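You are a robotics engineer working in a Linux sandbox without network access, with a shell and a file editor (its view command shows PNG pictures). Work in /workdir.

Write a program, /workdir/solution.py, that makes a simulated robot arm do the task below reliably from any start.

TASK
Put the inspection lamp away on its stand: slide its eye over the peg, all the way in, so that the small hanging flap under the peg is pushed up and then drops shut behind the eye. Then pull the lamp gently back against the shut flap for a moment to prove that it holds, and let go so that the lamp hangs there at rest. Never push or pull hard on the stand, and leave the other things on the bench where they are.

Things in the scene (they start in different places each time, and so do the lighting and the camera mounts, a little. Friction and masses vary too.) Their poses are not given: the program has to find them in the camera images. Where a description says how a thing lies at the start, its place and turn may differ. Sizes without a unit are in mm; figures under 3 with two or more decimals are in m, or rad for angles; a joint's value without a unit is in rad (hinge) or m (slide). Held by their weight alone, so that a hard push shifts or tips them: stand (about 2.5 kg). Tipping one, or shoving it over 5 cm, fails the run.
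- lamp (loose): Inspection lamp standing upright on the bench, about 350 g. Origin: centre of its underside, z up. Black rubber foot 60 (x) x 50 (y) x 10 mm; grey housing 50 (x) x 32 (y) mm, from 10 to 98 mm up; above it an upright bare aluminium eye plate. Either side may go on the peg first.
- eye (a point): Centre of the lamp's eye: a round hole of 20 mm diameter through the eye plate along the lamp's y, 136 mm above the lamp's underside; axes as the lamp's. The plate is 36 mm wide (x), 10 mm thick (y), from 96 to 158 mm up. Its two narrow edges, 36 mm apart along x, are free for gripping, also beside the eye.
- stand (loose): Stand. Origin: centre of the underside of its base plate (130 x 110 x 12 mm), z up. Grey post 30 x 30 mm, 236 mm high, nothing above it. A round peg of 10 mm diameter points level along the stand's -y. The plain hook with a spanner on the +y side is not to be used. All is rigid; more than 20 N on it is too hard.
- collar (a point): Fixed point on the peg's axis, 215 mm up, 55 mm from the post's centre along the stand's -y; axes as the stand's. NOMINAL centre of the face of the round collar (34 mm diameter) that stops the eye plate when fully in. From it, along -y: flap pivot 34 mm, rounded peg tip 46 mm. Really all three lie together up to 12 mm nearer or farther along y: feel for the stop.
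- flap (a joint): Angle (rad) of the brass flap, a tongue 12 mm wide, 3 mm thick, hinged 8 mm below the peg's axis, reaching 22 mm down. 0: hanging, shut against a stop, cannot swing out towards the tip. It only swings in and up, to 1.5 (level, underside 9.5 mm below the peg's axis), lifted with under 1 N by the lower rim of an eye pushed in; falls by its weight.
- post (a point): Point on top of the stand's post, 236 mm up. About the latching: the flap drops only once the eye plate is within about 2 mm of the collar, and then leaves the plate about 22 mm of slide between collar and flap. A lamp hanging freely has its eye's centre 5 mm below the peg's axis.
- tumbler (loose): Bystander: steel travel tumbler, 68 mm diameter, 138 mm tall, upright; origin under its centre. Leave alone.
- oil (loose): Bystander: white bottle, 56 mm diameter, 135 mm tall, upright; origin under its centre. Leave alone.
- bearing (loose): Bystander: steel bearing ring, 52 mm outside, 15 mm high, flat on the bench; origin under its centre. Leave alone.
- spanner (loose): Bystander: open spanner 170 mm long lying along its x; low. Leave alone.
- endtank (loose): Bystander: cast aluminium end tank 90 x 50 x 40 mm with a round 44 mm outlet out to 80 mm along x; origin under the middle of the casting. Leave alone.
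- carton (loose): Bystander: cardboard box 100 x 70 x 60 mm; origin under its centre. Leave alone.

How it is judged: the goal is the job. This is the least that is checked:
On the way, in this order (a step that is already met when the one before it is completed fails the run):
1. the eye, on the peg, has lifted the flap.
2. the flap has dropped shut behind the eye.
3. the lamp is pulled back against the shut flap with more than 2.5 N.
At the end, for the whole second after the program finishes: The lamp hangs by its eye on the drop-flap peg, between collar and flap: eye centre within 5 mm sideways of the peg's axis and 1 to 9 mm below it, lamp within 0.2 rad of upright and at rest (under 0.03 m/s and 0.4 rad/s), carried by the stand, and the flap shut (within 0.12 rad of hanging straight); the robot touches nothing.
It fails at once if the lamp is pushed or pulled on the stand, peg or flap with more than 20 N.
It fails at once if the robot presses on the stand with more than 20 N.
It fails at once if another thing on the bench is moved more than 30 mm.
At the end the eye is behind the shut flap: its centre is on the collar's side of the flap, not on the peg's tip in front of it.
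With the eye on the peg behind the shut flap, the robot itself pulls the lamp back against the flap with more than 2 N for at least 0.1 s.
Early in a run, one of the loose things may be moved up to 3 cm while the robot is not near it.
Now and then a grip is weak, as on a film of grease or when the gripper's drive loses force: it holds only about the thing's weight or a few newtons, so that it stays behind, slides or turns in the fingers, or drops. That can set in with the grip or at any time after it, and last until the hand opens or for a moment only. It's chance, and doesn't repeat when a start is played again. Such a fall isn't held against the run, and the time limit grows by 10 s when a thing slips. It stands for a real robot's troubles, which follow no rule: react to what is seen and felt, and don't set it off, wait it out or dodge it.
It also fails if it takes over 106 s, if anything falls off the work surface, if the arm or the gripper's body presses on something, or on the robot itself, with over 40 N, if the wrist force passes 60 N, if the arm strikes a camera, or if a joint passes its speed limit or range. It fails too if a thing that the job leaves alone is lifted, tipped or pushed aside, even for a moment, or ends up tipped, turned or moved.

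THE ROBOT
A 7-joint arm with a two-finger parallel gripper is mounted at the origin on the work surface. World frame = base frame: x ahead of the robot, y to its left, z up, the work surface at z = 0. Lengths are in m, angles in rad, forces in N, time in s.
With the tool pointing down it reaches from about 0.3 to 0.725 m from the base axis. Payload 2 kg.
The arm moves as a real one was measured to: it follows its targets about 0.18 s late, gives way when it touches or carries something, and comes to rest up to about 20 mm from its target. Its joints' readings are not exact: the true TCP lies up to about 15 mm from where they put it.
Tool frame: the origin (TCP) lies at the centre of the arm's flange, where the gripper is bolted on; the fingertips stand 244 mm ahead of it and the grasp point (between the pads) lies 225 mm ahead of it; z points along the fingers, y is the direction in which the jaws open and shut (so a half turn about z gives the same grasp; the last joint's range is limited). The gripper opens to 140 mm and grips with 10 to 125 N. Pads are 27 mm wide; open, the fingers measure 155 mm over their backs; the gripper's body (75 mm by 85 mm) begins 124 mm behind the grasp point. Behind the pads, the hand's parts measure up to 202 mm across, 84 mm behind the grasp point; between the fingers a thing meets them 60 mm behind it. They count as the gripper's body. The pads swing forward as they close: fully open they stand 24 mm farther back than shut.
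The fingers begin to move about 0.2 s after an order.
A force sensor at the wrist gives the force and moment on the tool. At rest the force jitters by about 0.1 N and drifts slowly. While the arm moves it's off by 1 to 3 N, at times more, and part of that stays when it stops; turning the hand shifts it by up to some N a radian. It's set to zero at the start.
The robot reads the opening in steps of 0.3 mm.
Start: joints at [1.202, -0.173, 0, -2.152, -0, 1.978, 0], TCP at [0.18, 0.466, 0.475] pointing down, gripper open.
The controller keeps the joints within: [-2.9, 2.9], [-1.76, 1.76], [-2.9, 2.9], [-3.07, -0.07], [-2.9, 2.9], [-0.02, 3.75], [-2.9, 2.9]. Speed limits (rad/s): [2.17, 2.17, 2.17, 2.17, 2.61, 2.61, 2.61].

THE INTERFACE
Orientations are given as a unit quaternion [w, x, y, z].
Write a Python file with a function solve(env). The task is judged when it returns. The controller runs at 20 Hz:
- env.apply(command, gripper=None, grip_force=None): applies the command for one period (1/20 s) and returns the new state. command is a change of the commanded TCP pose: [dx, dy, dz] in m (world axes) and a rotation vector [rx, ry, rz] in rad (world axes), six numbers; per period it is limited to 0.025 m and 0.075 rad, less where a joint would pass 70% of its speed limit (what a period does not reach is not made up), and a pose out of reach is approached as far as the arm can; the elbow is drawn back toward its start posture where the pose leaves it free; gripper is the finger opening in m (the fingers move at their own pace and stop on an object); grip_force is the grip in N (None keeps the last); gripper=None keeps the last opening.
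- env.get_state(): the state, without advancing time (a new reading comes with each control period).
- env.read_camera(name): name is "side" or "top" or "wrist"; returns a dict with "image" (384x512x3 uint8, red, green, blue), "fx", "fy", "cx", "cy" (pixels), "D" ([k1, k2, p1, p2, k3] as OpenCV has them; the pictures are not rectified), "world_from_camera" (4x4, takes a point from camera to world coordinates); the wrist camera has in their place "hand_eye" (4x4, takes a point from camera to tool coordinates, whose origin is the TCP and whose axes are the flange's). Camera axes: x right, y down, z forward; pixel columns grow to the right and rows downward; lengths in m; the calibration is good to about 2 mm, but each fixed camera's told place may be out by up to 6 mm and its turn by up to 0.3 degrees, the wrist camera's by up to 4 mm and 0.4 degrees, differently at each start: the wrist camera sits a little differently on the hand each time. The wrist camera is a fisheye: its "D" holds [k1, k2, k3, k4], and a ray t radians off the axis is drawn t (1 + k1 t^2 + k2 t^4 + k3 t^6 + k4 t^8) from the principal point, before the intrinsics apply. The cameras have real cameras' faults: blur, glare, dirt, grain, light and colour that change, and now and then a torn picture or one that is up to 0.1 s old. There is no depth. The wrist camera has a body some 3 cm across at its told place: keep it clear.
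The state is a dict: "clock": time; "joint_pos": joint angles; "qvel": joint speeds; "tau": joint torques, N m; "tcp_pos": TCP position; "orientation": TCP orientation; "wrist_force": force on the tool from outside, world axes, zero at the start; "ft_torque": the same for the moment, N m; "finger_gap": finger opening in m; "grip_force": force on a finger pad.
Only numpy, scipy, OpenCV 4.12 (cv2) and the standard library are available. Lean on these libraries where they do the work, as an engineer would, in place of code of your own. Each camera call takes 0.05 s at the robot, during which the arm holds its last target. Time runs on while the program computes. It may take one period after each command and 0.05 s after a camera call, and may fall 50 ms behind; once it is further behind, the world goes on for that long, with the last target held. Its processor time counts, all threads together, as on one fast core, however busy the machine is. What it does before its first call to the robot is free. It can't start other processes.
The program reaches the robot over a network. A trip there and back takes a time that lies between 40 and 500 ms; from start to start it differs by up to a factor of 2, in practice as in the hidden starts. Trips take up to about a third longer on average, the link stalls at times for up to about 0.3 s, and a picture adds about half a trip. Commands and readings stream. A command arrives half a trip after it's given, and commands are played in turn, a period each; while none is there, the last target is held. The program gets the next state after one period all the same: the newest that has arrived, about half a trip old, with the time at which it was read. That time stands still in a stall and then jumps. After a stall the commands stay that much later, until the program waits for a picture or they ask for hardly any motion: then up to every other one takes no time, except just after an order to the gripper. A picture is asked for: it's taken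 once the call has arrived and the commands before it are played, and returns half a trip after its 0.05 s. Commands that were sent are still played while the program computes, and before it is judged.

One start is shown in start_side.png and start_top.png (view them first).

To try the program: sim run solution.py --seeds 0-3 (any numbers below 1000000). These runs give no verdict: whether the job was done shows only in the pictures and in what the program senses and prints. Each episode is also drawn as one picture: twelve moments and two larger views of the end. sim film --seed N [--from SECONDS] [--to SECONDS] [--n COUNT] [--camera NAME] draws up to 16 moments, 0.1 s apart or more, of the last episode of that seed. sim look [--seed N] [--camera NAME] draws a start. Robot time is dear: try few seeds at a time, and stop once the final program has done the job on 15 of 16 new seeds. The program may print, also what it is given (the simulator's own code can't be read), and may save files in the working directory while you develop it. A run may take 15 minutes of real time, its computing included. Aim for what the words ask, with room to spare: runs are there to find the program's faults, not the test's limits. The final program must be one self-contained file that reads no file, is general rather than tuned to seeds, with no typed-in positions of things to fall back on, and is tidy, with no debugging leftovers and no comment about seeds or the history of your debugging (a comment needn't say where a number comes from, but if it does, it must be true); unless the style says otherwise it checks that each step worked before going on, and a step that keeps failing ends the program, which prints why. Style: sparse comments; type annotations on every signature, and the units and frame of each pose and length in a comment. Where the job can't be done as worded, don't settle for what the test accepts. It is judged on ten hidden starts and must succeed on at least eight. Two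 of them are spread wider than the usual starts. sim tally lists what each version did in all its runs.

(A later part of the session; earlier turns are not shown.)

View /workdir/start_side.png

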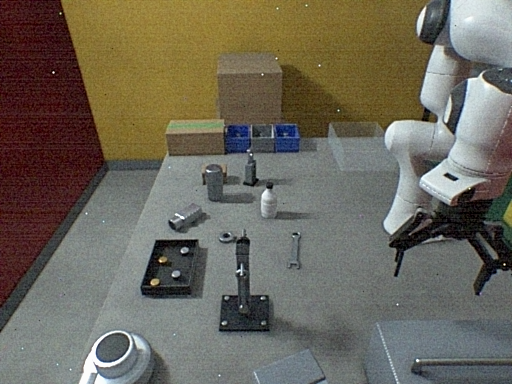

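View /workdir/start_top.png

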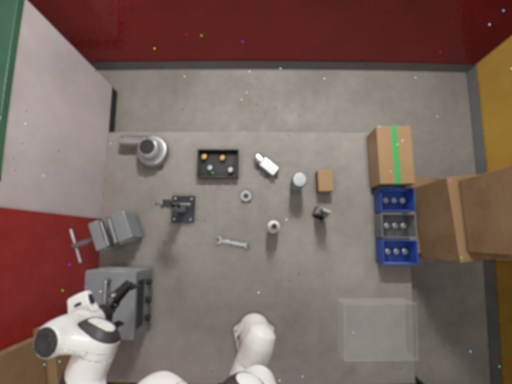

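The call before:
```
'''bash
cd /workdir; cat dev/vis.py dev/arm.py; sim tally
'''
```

```text
"""Hangs the inspection lamp on the stand's peg, latches it behind the flap, proves the latch and lets go.

Lamp and stand are found by fitting edge models to wrist camera pictures; peg, collar and flap are then felt for.
Lengths are in m, angles in rad, forces in N and picture coordinates in px.
A pose a_from_b is a 4x4 matrix that takes points from frame b to frame a.
"""
from functools import lru_cache
from typing import Any, Callable

import cv2
import numpy as np
from scipy.ndimage import gaussian_filter1d, map_coordinates, maximum_filter1d
from scipy.optimize import least_squares
from scipy.spatial.transform import Rotation

Array = np.ndarray
X, Y, Z = np.eye(3)


# ---------------------------------------------------------------- poses

def pose(position: Any = (0, 0, 0), rotvec: Any = (0, 0, 0)) -> Array:
    matrix = np.eye(4)
    matrix[:3, :3] = Rotation.from_rotvec(np.array(rotvec, float)).as_matrix()
    matrix[:3, 3] = position
    return matrix


def inverse(a_from_b: Array) -> Array:
    return np.linalg.inv(a_from_b)


def carry(a_from_b: Array, points: Array) -> Array:
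    return points @ a_from_b[:3, :3].T + a_from_b[:3, 3]


def turn_between(start: Array, end: Array) -> Array:
    """Rotation vector (rad, parent frame) that turns pose start into pose end."""
    return Rotation.from_matrix(end[:3, :3] @ start[:3, :3].T).as_rotvec()


def difference(start: Array, end: Array) -> Array:
    """Shift (m) and rotation vector (rad) in world axes from pose start to pose end."""
    return np.r_[end[:3, 3] - start[:3, 3], turn_between(start, end)]


def displaced(start: Array, change: Array) -> Array:
    """Inverse of difference."""
    return pose(start[:3, 3] + change[:3], change[3:]) @ pose(-start[:3, 3]) @ start


def heading(a_from_b: Array) -> float:
    return float(np.arctan2(a_from_b[1, 0], a_from_b[0, 0]))


# ---------------------------------------------------------------- edge models

class Model:
    """Sample points on the edges of boxes and of cylinders along y; m, in the thing's own frame."""

    def __init__(self, pivot: Array) -> None:
        self.pivot = pivot  # the point that a fit turns the model about
        self.solids: list[Array] = []
        self.rows = np.zeros((0, 11))

    def edge(self, points: Array, tangents: Array, weight: float, outward: Any = (0, 0, 0), radius: float = 0.0) -> None:
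        """outward, if given, points to the brighter side; radius makes it the outline of a rod around the points."""
        rows = np.zeros((len(points), 11))
        rows[:, :3], rows[:, 3:6], rows[:, 6:9], rows[:, 9], rows[:, 10] = points, tangents, outward, weight, radius
        self.rows = np.vstack([self.rows, rows])

    def line(self, start: Array, end: Array, step: float, weight: float, outward: Any = (0, 0, 0), radius: float = 0.0) -> None:
        length = np.linalg.norm(end - start)
        count = max(2, round(length / step))
        share = (np.arange(count)[:, None] + 1) / (count + 1)
        self.edge(start + share * (end - start), (end - start) / length, weight, outward, radius)

    def circle(self, centre: Any, radius: float, u: Array, v: Array, count: int, weight: float,
               arc: float = 2 * np.pi, bright: bool = False) -> None:
        angle = (np.arange(count)[:, None] + 0.5) * arc / count
        radial = np.cos(angle) * u + np.sin(angle) * v
        self.edge(centre + radius * radial, np.cos(angle) * v - np.sin(angle) * u, weight, -0.5 * radial * bright)

    def box(self, low: Any, high: Any, step: float, weight: float, dark: bool = False, underside: bool = False) -> None:
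        corners = np.array([low, high], float)
        self.solids.append(corners)
        for axis in range(3):
            a, b = (axis + 1) % 3, (axis + 2) % 3
            for i, j in np.ndindex(2, 2):
                ends, outward = corners.copy(), np.zeros(3)
                ends[:, a], ends[:, b] = corners[i, a], corners[j, b]
                outward[a], outward[b] = 2 * i - 1, 2 * j - 1
                if underside or outward[2] >= 0:
                    self.line(ends[0], ends[1], step, weight, outward * dark)

    def rod(self, start: Array, end: Array, radius: float, step: float, weight: float) -> None:
        for side in (-1, 1):
            self.line(start, end, step, weight, radius=side * radius)

    def seen_from(self, eye: Array) -> tuple[Array, Array, Array, Array]:
        """Points, tangents, polarities (+1: brighter to the tangent's left, 0: unknown) and weights of the
        samples that the thing itself does not hide from eye (m, the thing's frame)."""
        rows = self.rows
        points, tangents, outward, weights = rows[:, :3], rows[:, 3:6], rows[:, 6:9], rows[:, 9]
        across = np.cross(eye - points, tangents)
        points = points + rows[:, 10:] * across / np.linalg.norm(across, axis=1, keepdims=True)
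        rays = eye - points
        solids = np.array(self.solids) + np.array([[2e-4], [-2e-4]])
        reach = (solids[:, :, None] - points) / np.where(rays == 0, 1e-9, rays)
        enter, leave = reach.min(1).max(2), reach.max(1).min(2)
        visible = ~((enter < leave) & (leave > 0)).any(0)
        # The edge of a dark box has a polarity only where it is part of the outline, and is faint elsewhere.
        inner = (np.trunc(outward) * rays > 0).sum(1) == 2
        polarity = np.sign((outward * across).sum(1)) * ~inner
        weights = weights * np.where(inner, 0.25, 1.0)
        return points[visible], tangents[visible], polarity[visible], weights[visible]


EYE = np.array([0, 0, 0.136])  # m, lamp frame
PEG_HEIGHT = 0.215  # m, stand frame
COLLAR_DISTANCE = 0.055  # m, nominal, along the stand's -y
PEG_LENGTH = 0.046  # m, from the collar's face to the tip


@lru_cache
def lamp_model(step: float) -> Model:
    model = Model(EYE)
    # Foot and housing have rounded edges, so their outlines lie a little inside their sizes.
    model.box((-0.0298, -0.0248, 0), (0.0298, 0.0248, 0.010), step, 1.5, dark=True, underside=True)
    model.box((-0.0244, -0.0157, 0.010), (0.0244, 0.0157, 0.098), 1.5 * step, 0.7)
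    model.box((-0.018, -0.005, 0.098), (0.018, 0.005, 0.158), step, 1.0, underside=True)
    for side in (-1, 1):
        model.circle(EYE + side * 0.005 * Y, 0.010, X, Z, round(0.08 / step), 1.0)
    return model


@lru_cache
def peg_model(step: float, collar: float) -> Model:
    """The peg with its collar's face this far (m) along the stand's -y."""
    model = Model(PEG_HEIGHT * Z)
    face = np.array([0, -collar, PEG_HEIGHT])
    model.solids.append(np.array([face + (-0.011, 0, -0.011), face + (0.011, 0.008, 0.011)]))
    model.rod(face - 0.006 * Y, face - 0.030 * Y, 0.005, 0.6 * step, 1.0)
    model.circle(face - (PEG_LENGTH - 0.005) * Y, 0.005, X, -Y, round(0.04 / step), 1.0, np.pi)
    for depth in (0, 0.008):
        model.circle(face + depth * Y, 0.017, X, Z, round(0.06 / step), 0.6, np.pi)
    return model


@lru_cache
def stand_model(step: float, collar: float | None = None) -> Model:
    model = Model(PEG_HEIGHT * Z - COLLAR_DISTANCE * Y)
    model.box((-0.065, -0.055, 0), (0.065, 0.055, 0.012), 2 * step, 0.7, dark=True, underside=True)
    model.box((-0.015, -0.015, 0.012), (0.015, 0.015, 0.236), 6 * step, 0.3)
    square = np.array([(-1, -1, 0), (1, -1, 0), (1, 1, 0), (-1, 1, 0)])
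    for start, end in zip(square, np.roll(square, 1, 0)):
        model.line(0.015 * start + 0.236 * Z, 0.015 * end + 0.236 * Z, 0.6 * step, 1.0)
        model.circle(start * (0.050, 0.040, 0) + 0.018 * Z, 0.006, X, Y, round(0.045 / step), 1.0, bright=True)  # bolt head
    if collar is None:
        model.rod(np.array([0, -0.068, PEG_HEIGHT]), np.array([0, -0.085, PEG_HEIGHT]), 0.005, 0.4 * step, 1.0)
    else:
        model.rows = np.vstack([model.rows, peg_model(step, collar).rows])
    return model


def fingertip_reach(gap: float) -> float:
    """How far (m, tool z) the fingertips stand ahead of the TCP at an opening (m); they swing on 0.1 m links."""
    return 0.144 + float(np.sqrt(0.1 ** 2 - (gap / 2 - 0.005) ** 2))


def pads_model(gap: float) -> Model:
    """Outline of the open pads as the wrist camera sees it; m, tool frame."""
    tip = fingertip_reach(gap) * Z
    model = Model(tip)
    for out in (Y, -Y):
        near, far = tip + gap / 2 * out - 0.0135 * X, tip + gap / 2 * out + 0.0135 * X
        back = near + 0.0075 * out
        model.solids.append(np.sort([back - 0.065 * Z, far], 0))
        model.line(near, far, 0.002, 1.0, Z - out)
        model.line(near, back, 0.002, 1.0, Z - X)
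        model.line(far, far - 0.030 * Z, 0.002, 1.0, X - out)
        model.line(back, back - 0.035 * Z, 0.002, 1.0, out - X)
    return model


# ---------------------------------------------------------------- wrist camera pictures

FOCAL, WIDTH, HEIGHT = 400.0, 780, 540  # px, of the rectified picture
CENTRE = np.array([WIDTH - 1, HEIGHT - 1]) / 2
DIRECTIONS = 16


def project(points: Array) -> Array:
    """Camera frame (m) to rectified picture (px)."""
    return FOCAL * points[..., :2] / np.maximum(points[..., 2:], 0.01) + CENTRE


def sample(picture: Array, pixels: Array) -> Array:
    return map_coordinates(picture, [pixels[..., 1], pixels[..., 0]], order=1)


def gripper_mask(camera_from_tool: Array, gap: float) -> Array:
    """Pixels that the gripper may cover."""
    mask = np.zeros((HEIGHT, WIDTH), np.uint8)
    tip, half = fingertip_reach(gap), gap / 2
    # Sections (half width in x, inner y, outer y, z) in m, tool frame; each part is the hull of two of them.
    parts = [((0.015, half - 0.001, half + 0.010, tip + 0.002), (0.015, half - 0.001, half + 0.012, tip - 0.066)),
             ((0.019, half - 0.001, half + 0.018, tip - 0.062), (0.021, 0.004, 0.030, 0.085)),
             ((0.015, half + 0.010, half + 0.046, tip - 0.060), (0.021, 0.030, half / 3 + 0.078, 0.085)),
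             ((0.032, -0.045, 0.045, 0.095), (0.038, -0.045, 0.045, 0.060))]
    for side in (-1, 1):
        for part in parts:
            corners = np.array([(s * w, side * y, z) for w, *ys, z in part for y in ys for s in (-1, 1)])
            cv2.fillConvexPoly(mask, cv2.convexHull(project(carry(camera_from_tool, corners)).astype(np.int32)), 1)
    return mask > 0


class View:
    """A rectified wrist picture with its edge gradients and the poses it was taken from."""

    def __init__(self, shot: dict, world_from_tool: Array, tool_from_camera: Array, gap: float) -> None:
        lens = np.array([[shot["fx"], 0, shot["cx"]], [0, shot["fy"], shot["cy"]], [0, 0, 1]])
        pinhole = np.array([[FOCAL, 0, CENTRE[0]], [0, FOCAL, CENTRE[1]], [0, 0, 1]])
        u, v = cv2.fisheye.initUndistortRectifyMap(lens, np.array(shot["D"], float), np.eye(3), pinhole, (WIDTH, HEIGHT), cv2.CV_32FC1)
        grey = cv2.cvtColor(shot["image"], cv2.COLOR_RGB2GRAY).astype(np.float32)
        self.grey = cv2.remap(grey, u, v, cv2.INTER_LINEAR, borderMode=cv2.BORDER_REPLICATE)
        self.inside = (u > 2) & (v > 2) & (u < grey.shape[1] - 3) & (v < grey.shape[0] - 3)
        self.usable = (self.inside & ~gripper_mask(inverse(tool_from_camera), gap)).astype(np.float32)
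        smooth = cv2.GaussianBlur(self.grey, (0, 0), 0.8)
        level = cv2.blur(smooth, (9, 9)) + 20
        self.gx = cv2.Sobel(smooth, cv2.CV_32F, 1, 0, scale=1 / 8) / level
        self.gy = cv2.Sobel(smooth, cv2.CV_32F, 0, 1, scale=1 / 8) / level
        self.faint = max(0.03, 4 * float(np.median(np.hypot(self.gx, self.gy)[self.usable > 0][::7])))
        self.world_from_tool = world_from_tool
        self.world_from_camera = world_from_tool @ tool_from_camera

    def edgeness(self, along: Array, magnitude: Array) -> Array:
        """0 to 1: how clear an edge is, from the gradient's part along its normal and the gradient's size."""
        along = np.maximum(along, 0)
        return along / (along + self.faint) * (along / (magnitude + 1e-6)) ** 4

    def outline(self, model: Model, world_from_thing: Array) -> tuple[Array, Array, Array, Array, Array]:
        """Visible samples: points (m, thing's frame), pixels, normals in the picture, polarities, weights."""
        camera_from_thing = inverse(self.world_from_camera) @ world_from_thing
        points, tangents, polarity, weights = model.seen_from(inverse(camera_from_thing)[:3, 3])
        pixels = project(carry(camera_from_thing, points))
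        along = project(carry(camera_from_thing, points + 1e-3 * tangents)) - pixels
        length = np.linalg.norm(along, axis=1) + 1e-9
        normals = np.c_[along[:, 1], -along[:, 0]] / length[:, None]
        foreshortening = length * carry(camera_from_thing, points)[:, 2] / (1e-3 * FOCAL)
        return points, pixels, normals, polarity, weights * np.clip(foreshortening, 0, 1)

    def profiles(self, pixels: Array, normals: Array, polarity: Array, offsets: Array) -> tuple[Array, Array]:
        """Gradient and edgeness at offsets (px) along each sample's normal."""
        spots = pixels[:, None] + offsets[:, None] * normals[:, None]
        gx, gy = sample(self.gx, spots), sample(self.gy, spots)
        along = gx * normals[:, :1] + gy * normals[:, 1:]
        along = np.where(polarity[:, None] == 0, np.abs(along), polarity[:, None] * along)
        return along, self.edgeness(along, np.hypot(gx, gy))

    def score(self, model: Model, world_from_thing: Array) -> float:
        """0 to 1: how well the picture shows the thing at this pose; hidden edges count a little against it."""
        _, pixels, normals, polarity, weights = self.outline(model, world_from_thing)
        usable = sample(self.usable, pixels)
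        _, edgeness = self.profiles(pixels, normals, polarity, np.array([-0.7, 0, 0.7]))
        return float((weights * usable) @ edgeness.max(1) / (weights @ (0.3 + 0.7 * usable)))

    def matches(self, model: Model, world_from_thing: Array, reach: float) -> tuple[Array, Array, Array, Array]:
        """Edges within reach (px) of the samples: points (m, thing's frame), edge pixels, normals, weights."""
        points, pixels, normals, polarity, weights = self.outline(model, world_from_thing)
        offsets = np.arange(-reach - 0.5, reach + 0.6, 0.5)
        along, edgeness = self.profiles(pixels, normals, polarity, offsets)
        before, middle, after = along[:, :-2], along[:, 1:-1], along[:, 2:]
        merit = ((middle > before) & (middle >= after)) * edgeness[:, 1:-1]
        best = (merit * np.exp(-0.5 * (offsets[1:-1] / reach) ** 2)).argmax(1)
        pick = np.arange(len(points)), best
        bend = np.minimum(before[pick] - 2 * middle[pick] + after[pick], -1e-9)
        shift = offsets[best + 1] + np.clip(0.25 * (before[pick] - after[pick]) / bend, -0.5, 0.5)
        found = pixels + shift[:, None] * normals
        weights = weights * merit[pick] * sample(self.usable, found)
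        keep = weights > 0.03
        return points[keep], found[keep], normals[keep], weights[keep]


def scan(view: View, model: Model, prior: Array, spread: Array) -> Array:
    """Best pose (world_from_thing) on grids around prior. Each sample's edge profile is read once, and three
< truncated lines 287-288 >
...als, polarity, weights = view.outline(model, prior)
    offsets = np.arange(-30, 30.1, 0.5)
    edgeness = view.profiles(pixels, normals, polarity, offsets)[1]
    edgeness = np.where(sample(view.usable, pixels[:, None] + offsets[:, None] * normals[:, None]) > 0.5, edgeness, 0.15)
    edgeness = gaussian_filter1d(maximum_filter1d(edgeness, 3), 1.2).astype(np.float32)
    camera_from_thing = inverse(view.world_from_camera) @ prior
    pivot = model.pivot
    sight = inverse(camera_from_thing)[:3, 3] - pivot
    deep = int(np.abs(sight).argmax())
    a, b = (deep + 1) % 3, (deep + 2) % 3
    basis = np.eye(3)
    basis[deep] = sight / sight[deep]

    def moved(change: Array) -> Array:
        return pose(pivot + change[:3] @ basis, change[3:]) @ pose(-pivot)

    slopes = np.array([((project(carry(camera_from_thing @ moved(1e-4 * unit), points)) - pixels) * normals).sum(1)
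                       for unit in np.eye(6)], np.float32) / 1e-4
    strides = np.minimum(0.9 / np.percentile(np.abs(slopes), 90, axis=1), spread)
    rows = np.arange(len(points)) * len(offsets)
    change = np.zeros(6)
    for block in [(3 + deep, a, b), (a, 3 + b, deep), (b, 3 + a, deep)] * 2:
        ticks = [strides[k] * np.arange(-(n := min(11, int(2.2 * spread[k] / strides[k]))), n + 1) for k in block]
        trials = np.tile(change, (np.prod([len(t) for t in ticks]), 1))
        trials[:, block] += np.stack(np.meshgrid(*ticks), -1).reshape(-1, 3)
        columns = (2 * trials.astype(np.float32) @ slopes + len(offsets) / 2).astype(int).clip(0, len(offsets) - 1)
        merit = edgeness.ravel()[rows + columns] @ weights / weights.sum() - 0.006 * ((trials / spread) ** 2).sum(1)
        change = trials[merit.argmax()]
    return prior @ moved(change)


def polish(view: View, model: Model, prior: Array, spread: Array, start: Array) -> Array:
    """Least-squares pose (world_from_thing) that lays the model's edges on those next to them at start."""
    camera_from_thing = inverse(view.world_from_camera) @ prior
    pivot, back = pose(model.pivot), pose(-model.pivot)
    change = difference(pivot, inverse(prior) @ start @ pivot) / spread

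    def moved(units: Array) -> Array:
        return pose(model.pivot + units[:3] * spread[:3], units[3:] * spread[3:]) @ back

    def misfit(step: Array, points: Array, pixels: Array, normals: Array, weights: Array) -> Array:
        distance = ((project(carry(camera_from_thing @ moved(change + step), points)) - pixels) * normals).sum(1)
        return np.r_[change + step, np.sign(distance) * np.sqrt(weights * np.log1p((distance / 0.8) ** 2))]

    for reach in (2.5, 2.0, 1.5):
        change += least_squares(misfit, np.zeros(6), args=view.matches(model, prior @ moved(change), reach), max_nfev=6).x
    return prior @ moved(change)


def fit(view: View, model: Model, prior: Array, spread: Array) -> tuple[Array, float]:
    """The thing's pose (world_from_thing) in the picture, and its score.
    spread: how far it may be from prior, as three lengths (m) and three angles (rad) in the thing's frame."""
    results = [polish(view, model, prior, spread, start) for start in (prior, scan(view, model, prior, spread))]
    return max(((result, view.score(model, result)) for result in results), key=lambda entry: entry[1])


def search(view: View, model: Model, attitudes: list[Array], centre: Array, radius: float, count: int) -> list[Array]:
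    """Likeliest poses (world_from_thing) on the bench within radius (m) of centre (m, world x and y).
    attitudes: poses of the thing resting at the world's origin."""
    angles = np.arange(DIRECTIONS) * 2 * np.pi / DIRECTIONS
    gx, gy = (cv2.resize(g, None, fx=0.5, fy=0.5, interpolation=cv2.INTER_AREA) for g in (view.gx, view.gy))
    usable, magnitude = view.usable[::2, ::2], np.hypot(gx, gy)
    signed = [view.edgeness(gx * np.float32(np.cos(a)) + gy * np.float32(np.sin(a)), magnitude) for a in angles]
    signed = np.array([cv2.GaussianBlur(cv2.dilate(s * usable, np.ones((2, 2))), (0, 0), 0.6) for s in signed])
    maps = np.concatenate([signed, np.maximum(signed, np.roll(signed, DIRECTIONS // 2, 0))])
    maps = np.where(usable > 0, maps, np.float32(0.12))
    cell, step = 0.060, 0.005  # m
    ticks = np.arange(-cell / 2, cell / 2, step) + step / 2
    shifts = np.array([(x, y, 0) for x in ticks for y in ticks])
    camera_from_world = inverse(view.world_from_camera)
    camera_shifts = (shifts @ camera_from_world[:3, :3].T).astype(np.float32)
    cells = np.arange(-np.ceil(radius / cell - 0.5), np.ceil(radius / cell - 0.5) + 1) * cell
    grey = cv2.resize(view.grey, None, fx=0.25, fy=0.25, interpolation=cv2.INTER_AREA).astype(np.uint8)
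    dark = (view.grey < 0.75 * cv2.resize(cv2.medianBlur(grey, 61), (WIDTH, HEIGHT))) & (view.usable > 0)
    dark = cv2.dilate(cv2.morphologyEx(dark.astype(np.uint8), cv2.MORPH_OPEN, np.ones((3, 3))), np.ones((25, 25)))
    ranked = []
    for x, y in ((x, y) for x in cells for y in cells if np.hypot(x, y) < radius + cell / 2):
        place = pose((centre[0] + x, centre[1] + y, 0))
        if not sample(dark, project(carry(camera_from_world @ place, shifts))).any():
            continue
        for attitude in attitudes:
            points, _, normals, polarity, weights = view.outline(model, place @ attitude)
            turn = np.arctan2(normals[:, 1], normals[:, 0]) + np.pi * (polarity < 0)
            layer = np.round(turn * DIRECTIONS / (2 * np.pi)).astype(int) % DIRECTIONS + DIRECTIONS * (polarity == 0)
            spots = carry(camera_from_world @ place @ attitude, points).astype(np.float32)[:, None] + camera_shifts
            pixels = (project(spots) / 2 + 0.75).astype(int)
            values = maps[layer[:, None], pixels[..., 1].clip(0, HEIGHT // 2 - 1), pixels[..., 0].clip(0, WIDTH // 2 - 1)]
            scores = weights @ values / weights.sum()
            ranked.append((scores.max(), pose(shifts[scores.argmax()]) @ place @ attitude))
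    ranked.sort(key=lambda entry: -entry[0])
    return [candidate for _, candidate in ranked[:count]]


# ---------------------------------------------------------------- arm

PERIOD = 0.05  # s
# Modified Denavit-Hartenberg rows: a (m), d (m), alpha (quarter turns); the last d reaches the TCP.
LINKS = [(0, 0.333, 0), (0, 0, -1), (0, 0.316, 1), (0.0825, 0, 1), (-0.0825, 0.384, -1), (0, 0, 1), (0.088, 0.107, 1)]
# The arm acts as springs against joint friction; these values were fitted to its torques and resting errors.
JOINT_STIFFNESS = np.diag([52, 39, 65, 32, 45, 32, 13.0])  # N m/rad
TCP_STIFFNESS = np.diag([325, 325, 325, 12.5, 12.5, 12.5])  # N/m, N m/rad
JOINT_FRICTION = np.array([0.42, 0.95, 0.0, 0.66, 0.78, 0.56, 0.42])  # N m
OWN_SAG = 1.1  # N, downward: the load that the empty arm seems to carry
GRASP_POINT = pose(0.225 * Z)  # tool_from_grasp


class Trouble(Exception):
    """A step did not work."""


def jacobian(joints: Array) -> Array:
    """Joint speeds to the TCP's linear and angular speed in world axes."""
    frame, axes, origins = np.eye(4), [], []
    for (a, d, quarters), angle in zip(LINKS, joints):
        c, s, upright = np.cos(angle), np.sin(angle), 1 - abs(quarters)
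        frame = frame @ np.array([[c, -s, 0, a], [s * upright, c * upright, -quarters, -quarters * d],
                                  [s * quarters, c * quarters, upright, upright * d], [0, 0, 0, 1]])
        axes.append(frame[:3, 2])
        origins.append(frame[:3, 3])
    return np.vstack([np.cross(axes, frame[:3, 3] - origins).T, np.transpose(axes)])


def azimuth(world_from_tool: Array) -> float:
    return float(np.arctan2(world_from_tool[1, 3], world_from_tool[0, 3]))


def wrist_angle(world_from_tool: Array) -> float:
    """About where the last joint stands (rad) with the tool pointing down at this pose."""
    return float((azimuth(world_from_tool) - heading(world_from_tool) + np.pi) % (2 * np.pi) - np.pi)


class Arm:
    """Steers the TCP along a reference pose, leading the commanded pose by what friction and load take away."""

    def __init__(self, env: Any) -> None:
        self.env = env
        self.state = env.get_state()
        self.reference = self.tcp  # world_from_tool
        self.commanded = self.tcp  # world_from_tool
        self.bias = np.zeros(6)  # m and rad, world axes: the lead that the model does not explain
        self.slack = np.zeros(7)  # -1 to 1: which way each joint last moved
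        self.lead = np.zeros(7)  # follows slack at a limited rate
        self.payload = 0.0  # N
        self.readings = [self.state["wrist_force"]]  # N, world axes
        self.watch: Callable[[], None] | None = None
        self.tool_from_camera: Array | None = None

    @property
    def tcp(self) -> Array:
        """Measured world_from_tool."""
        return pose(self.state["tcp_pos"], Rotation.from_quat(self.state["orientation"], scalar_first=True).as_rotvec())

    @property
    def clock(self) -> float:
        return float(self.state["clock"])

    @property
    def gap(self) -> float:
        return float(self.state["finger_gap"])

    def force(self, periods: int = 3) -> Array:
        """Mean of the latest wrist forces; N, world axes."""
        return np.mean(self.readings[-periods:], axis=0)

    def step(self, reference: Array, gripper: float | None = None, grip_force: float | None = None) -> None:
        """One period toward reference (world_from_tool); gripper in m, grip_force in N."""
        speeds = jacobian(self.state["joint_pos"])
        self.slack = np.clip(self.slack + np.linalg.pinv(speeds) @ difference(self.reference, reference) / 6e-4, -1, 1)
        self.lead += np.clip(self.slack - self.lead, -0.5, 0.5)
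        torque = JOINT_FRICTION * self.lead + (OWN_SAG + self.payload) * speeds[2]
        give = speeds @ np.linalg.solve(speeds.T @ TCP_STIFFNESS @ speeds + JOINT_STIFFNESS, torque)
        change = difference(self.commanded, displaced(reference, give + self.bias))
        change /= max(1, np.linalg.norm(change[:3]) / 0.024, np.linalg.norm(change[3:]) / 0.072)
        self.reference, self.commanded = reference, displaced(self.commanded, change)
        self.state = self.env.apply(change, gripper=gripper, grip_force=grip_force)
        self.readings.append(self.state["wrist_force"])
        if self.watch:
            self.watch()

    def hold(self, seconds: float) -> None:
        for _ in range(round(seconds / PERIOD)):
            self.step(self.reference)

    def grip(self, gap: float, force: float | None = None) -> None:
        self.step(self.reference, gap, force)

    def move(self, goal: Array, speed: float = 0.22, via: Array | None = None) -> None:
        """Smooth move to goal (world_from_tool) at a mean speed in m/s; via (m, world) bends the grasp point's path."""
        start, end = self.reference @ GRASP_POINT, goal @ GRASP_POINT
        shift = end[:3, 3] - start[:3, 3]
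        bend = np.zeros(3) if via is None else via - start[:3, 3] - shift / 2
        # The hand swings about the vertical the way that keeps the last joint in range.
        swing = azimuth(goal) - wrist_angle(goal) - azimuth(self.reference) + wrist_angle(self.reference)
        tilt = turn_between(start, pose(rotvec=-swing * Z) @ end)
        length = np.linalg.norm(shift) + np.linalg.norm(bend)
        seconds = max(0.3, length / speed, 2.6 * np.sqrt(length), 1.3 * abs(swing), 3.5 * np.linalg.norm(tilt))
        for share in np.linspace(0, 1, round(seconds / PERIOD) + 1)[1:]:
            u = share * share * (3 - 2 * share)
            frame = pose(rotvec=u * swing * Z) @ pose(rotvec=u * tilt) @ start
            frame[:3, 3] = start[:3, 3] + u * shift + 2 * u * (1 - u) * bend
            self.step(frame @ inverse(GRASP_POINT))

    def lower(self, depth: float, speed: float, limit: float) -> bool:
        """Goes down by at most depth (m) at speed (m/s); whether something pushed back with limit (N)."""
        unloaded = self.force()[2]
        for _ in range(round(depth / speed / PERIOD)):
            if self.force()[2] - unloaded > limit:
                break
            self.step(pose(-speed * PERIOD * Z) @ self.reference)
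        self.settle()
        return bool(self.force()[2] - unloaded > limit / 2)

    def settle(self) -> None:
        """Waits until the readings show the arm at rest."""
        self.hold(0.6)
        for _ in range(16):
            if np.linalg.norm(jacobian(self.state["joint_pos"])[:3] @ self.state["qvel"]) < 0.003:
                break
            self.hold(PERIOD)

    def anchor(self, learn: float = 0.0) -> None:
        """At rest and free of contact: restarts the reference where the arm is, and learns this share of the miss."""
        limit = np.repeat([0.012, 0.03], 3)
        self.bias = np.clip(self.bias + learn * difference(self.tcp, self.reference), -limit, limit)
        self.reference = self.tcp

    def shoot(self) -> dict:
        """A wrist picture once the arm has come to rest."""
        self.hold(0.5)
        shot = self.env.read_camera("wrist")
        self.state = self.env.get_state()
        self.readings += [self.state["wrist_force"]] * 3
        return shot

    def look(self) -> View:
        shot = self.shoot()
        return View(shot, self.tcp, self.tool_from_camera, self.gap)
versions 1-2: 2 runs
version 3, dev/run.py: 1 runs, on seeds 1; peak wrist force 5 N, highest fall 0 mm, largest shift of a thing to be left alone 0 mm
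version 4, dev/run.py: 3 runs, on seeds 0-2; peak wrist force 7 N, highest fall 0 mm, largest shift of a thing to be left alone 0 mm
version 5, dev/run.py: 2 runs, on seeds 14,55; peak wrist force 8 N, highest fall 0 mm, largest shift of a thing to be left alone 0 mm
version 6, dev/run_drop.py: 1 runs, on seeds 5; peak wrist force 5 N, highest fall 120 mm, largest shift of a thing to be left alone 0 mm
version 7, dev/run_drop.py: 2 runs, on seeds 5,7; peak wrist force 14 N, highest fall 134 mm, largest shift of a thing to be left alone 7 mm
version 8, dev/run_f2.py: 1 runs, on seeds 19; peak wrist force 15 N, highest fall 0 mm, largest shift of a thing to be left alone 0 mm
version 9, dev/run_f2.py: 1 runs, on seeds 19; peak wrist force 7 N, highest fall 0 mm, largest shift of a thing to be left alone 0 mm
version 10, dev/run_drop.py: 1 runs, on seeds 5; peak wrist force 5 N, highest fall 122 mm, largest shift of a thing to be left alone 0 mm
version 11, dev/run_f3.py: 1 runs, on seeds 9; peak wrist force 5 N, highest fall 0 mm, largest shift of a thing to be left alone 0 mm
version 12, dev/run.py: 6 runs, on seeds 100-105; peak wrist force 6 N, highest fall 0 mm, largest shift of a thing to be left alone 0 mm
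version 13, dev/run_drop.py: 1 runs, on seeds 5; peak wrist force 6 N, highest fall 122 mm, largest shift of a thing to be left alone 0 mm
version 14, dev/run_drop.py: 2 runs, on seeds 4-5; peak wrist force 6 N, highest fall 130 mm, largest shift of a thing to be left alone 198 mm
The program as it stands hasn't run.
```

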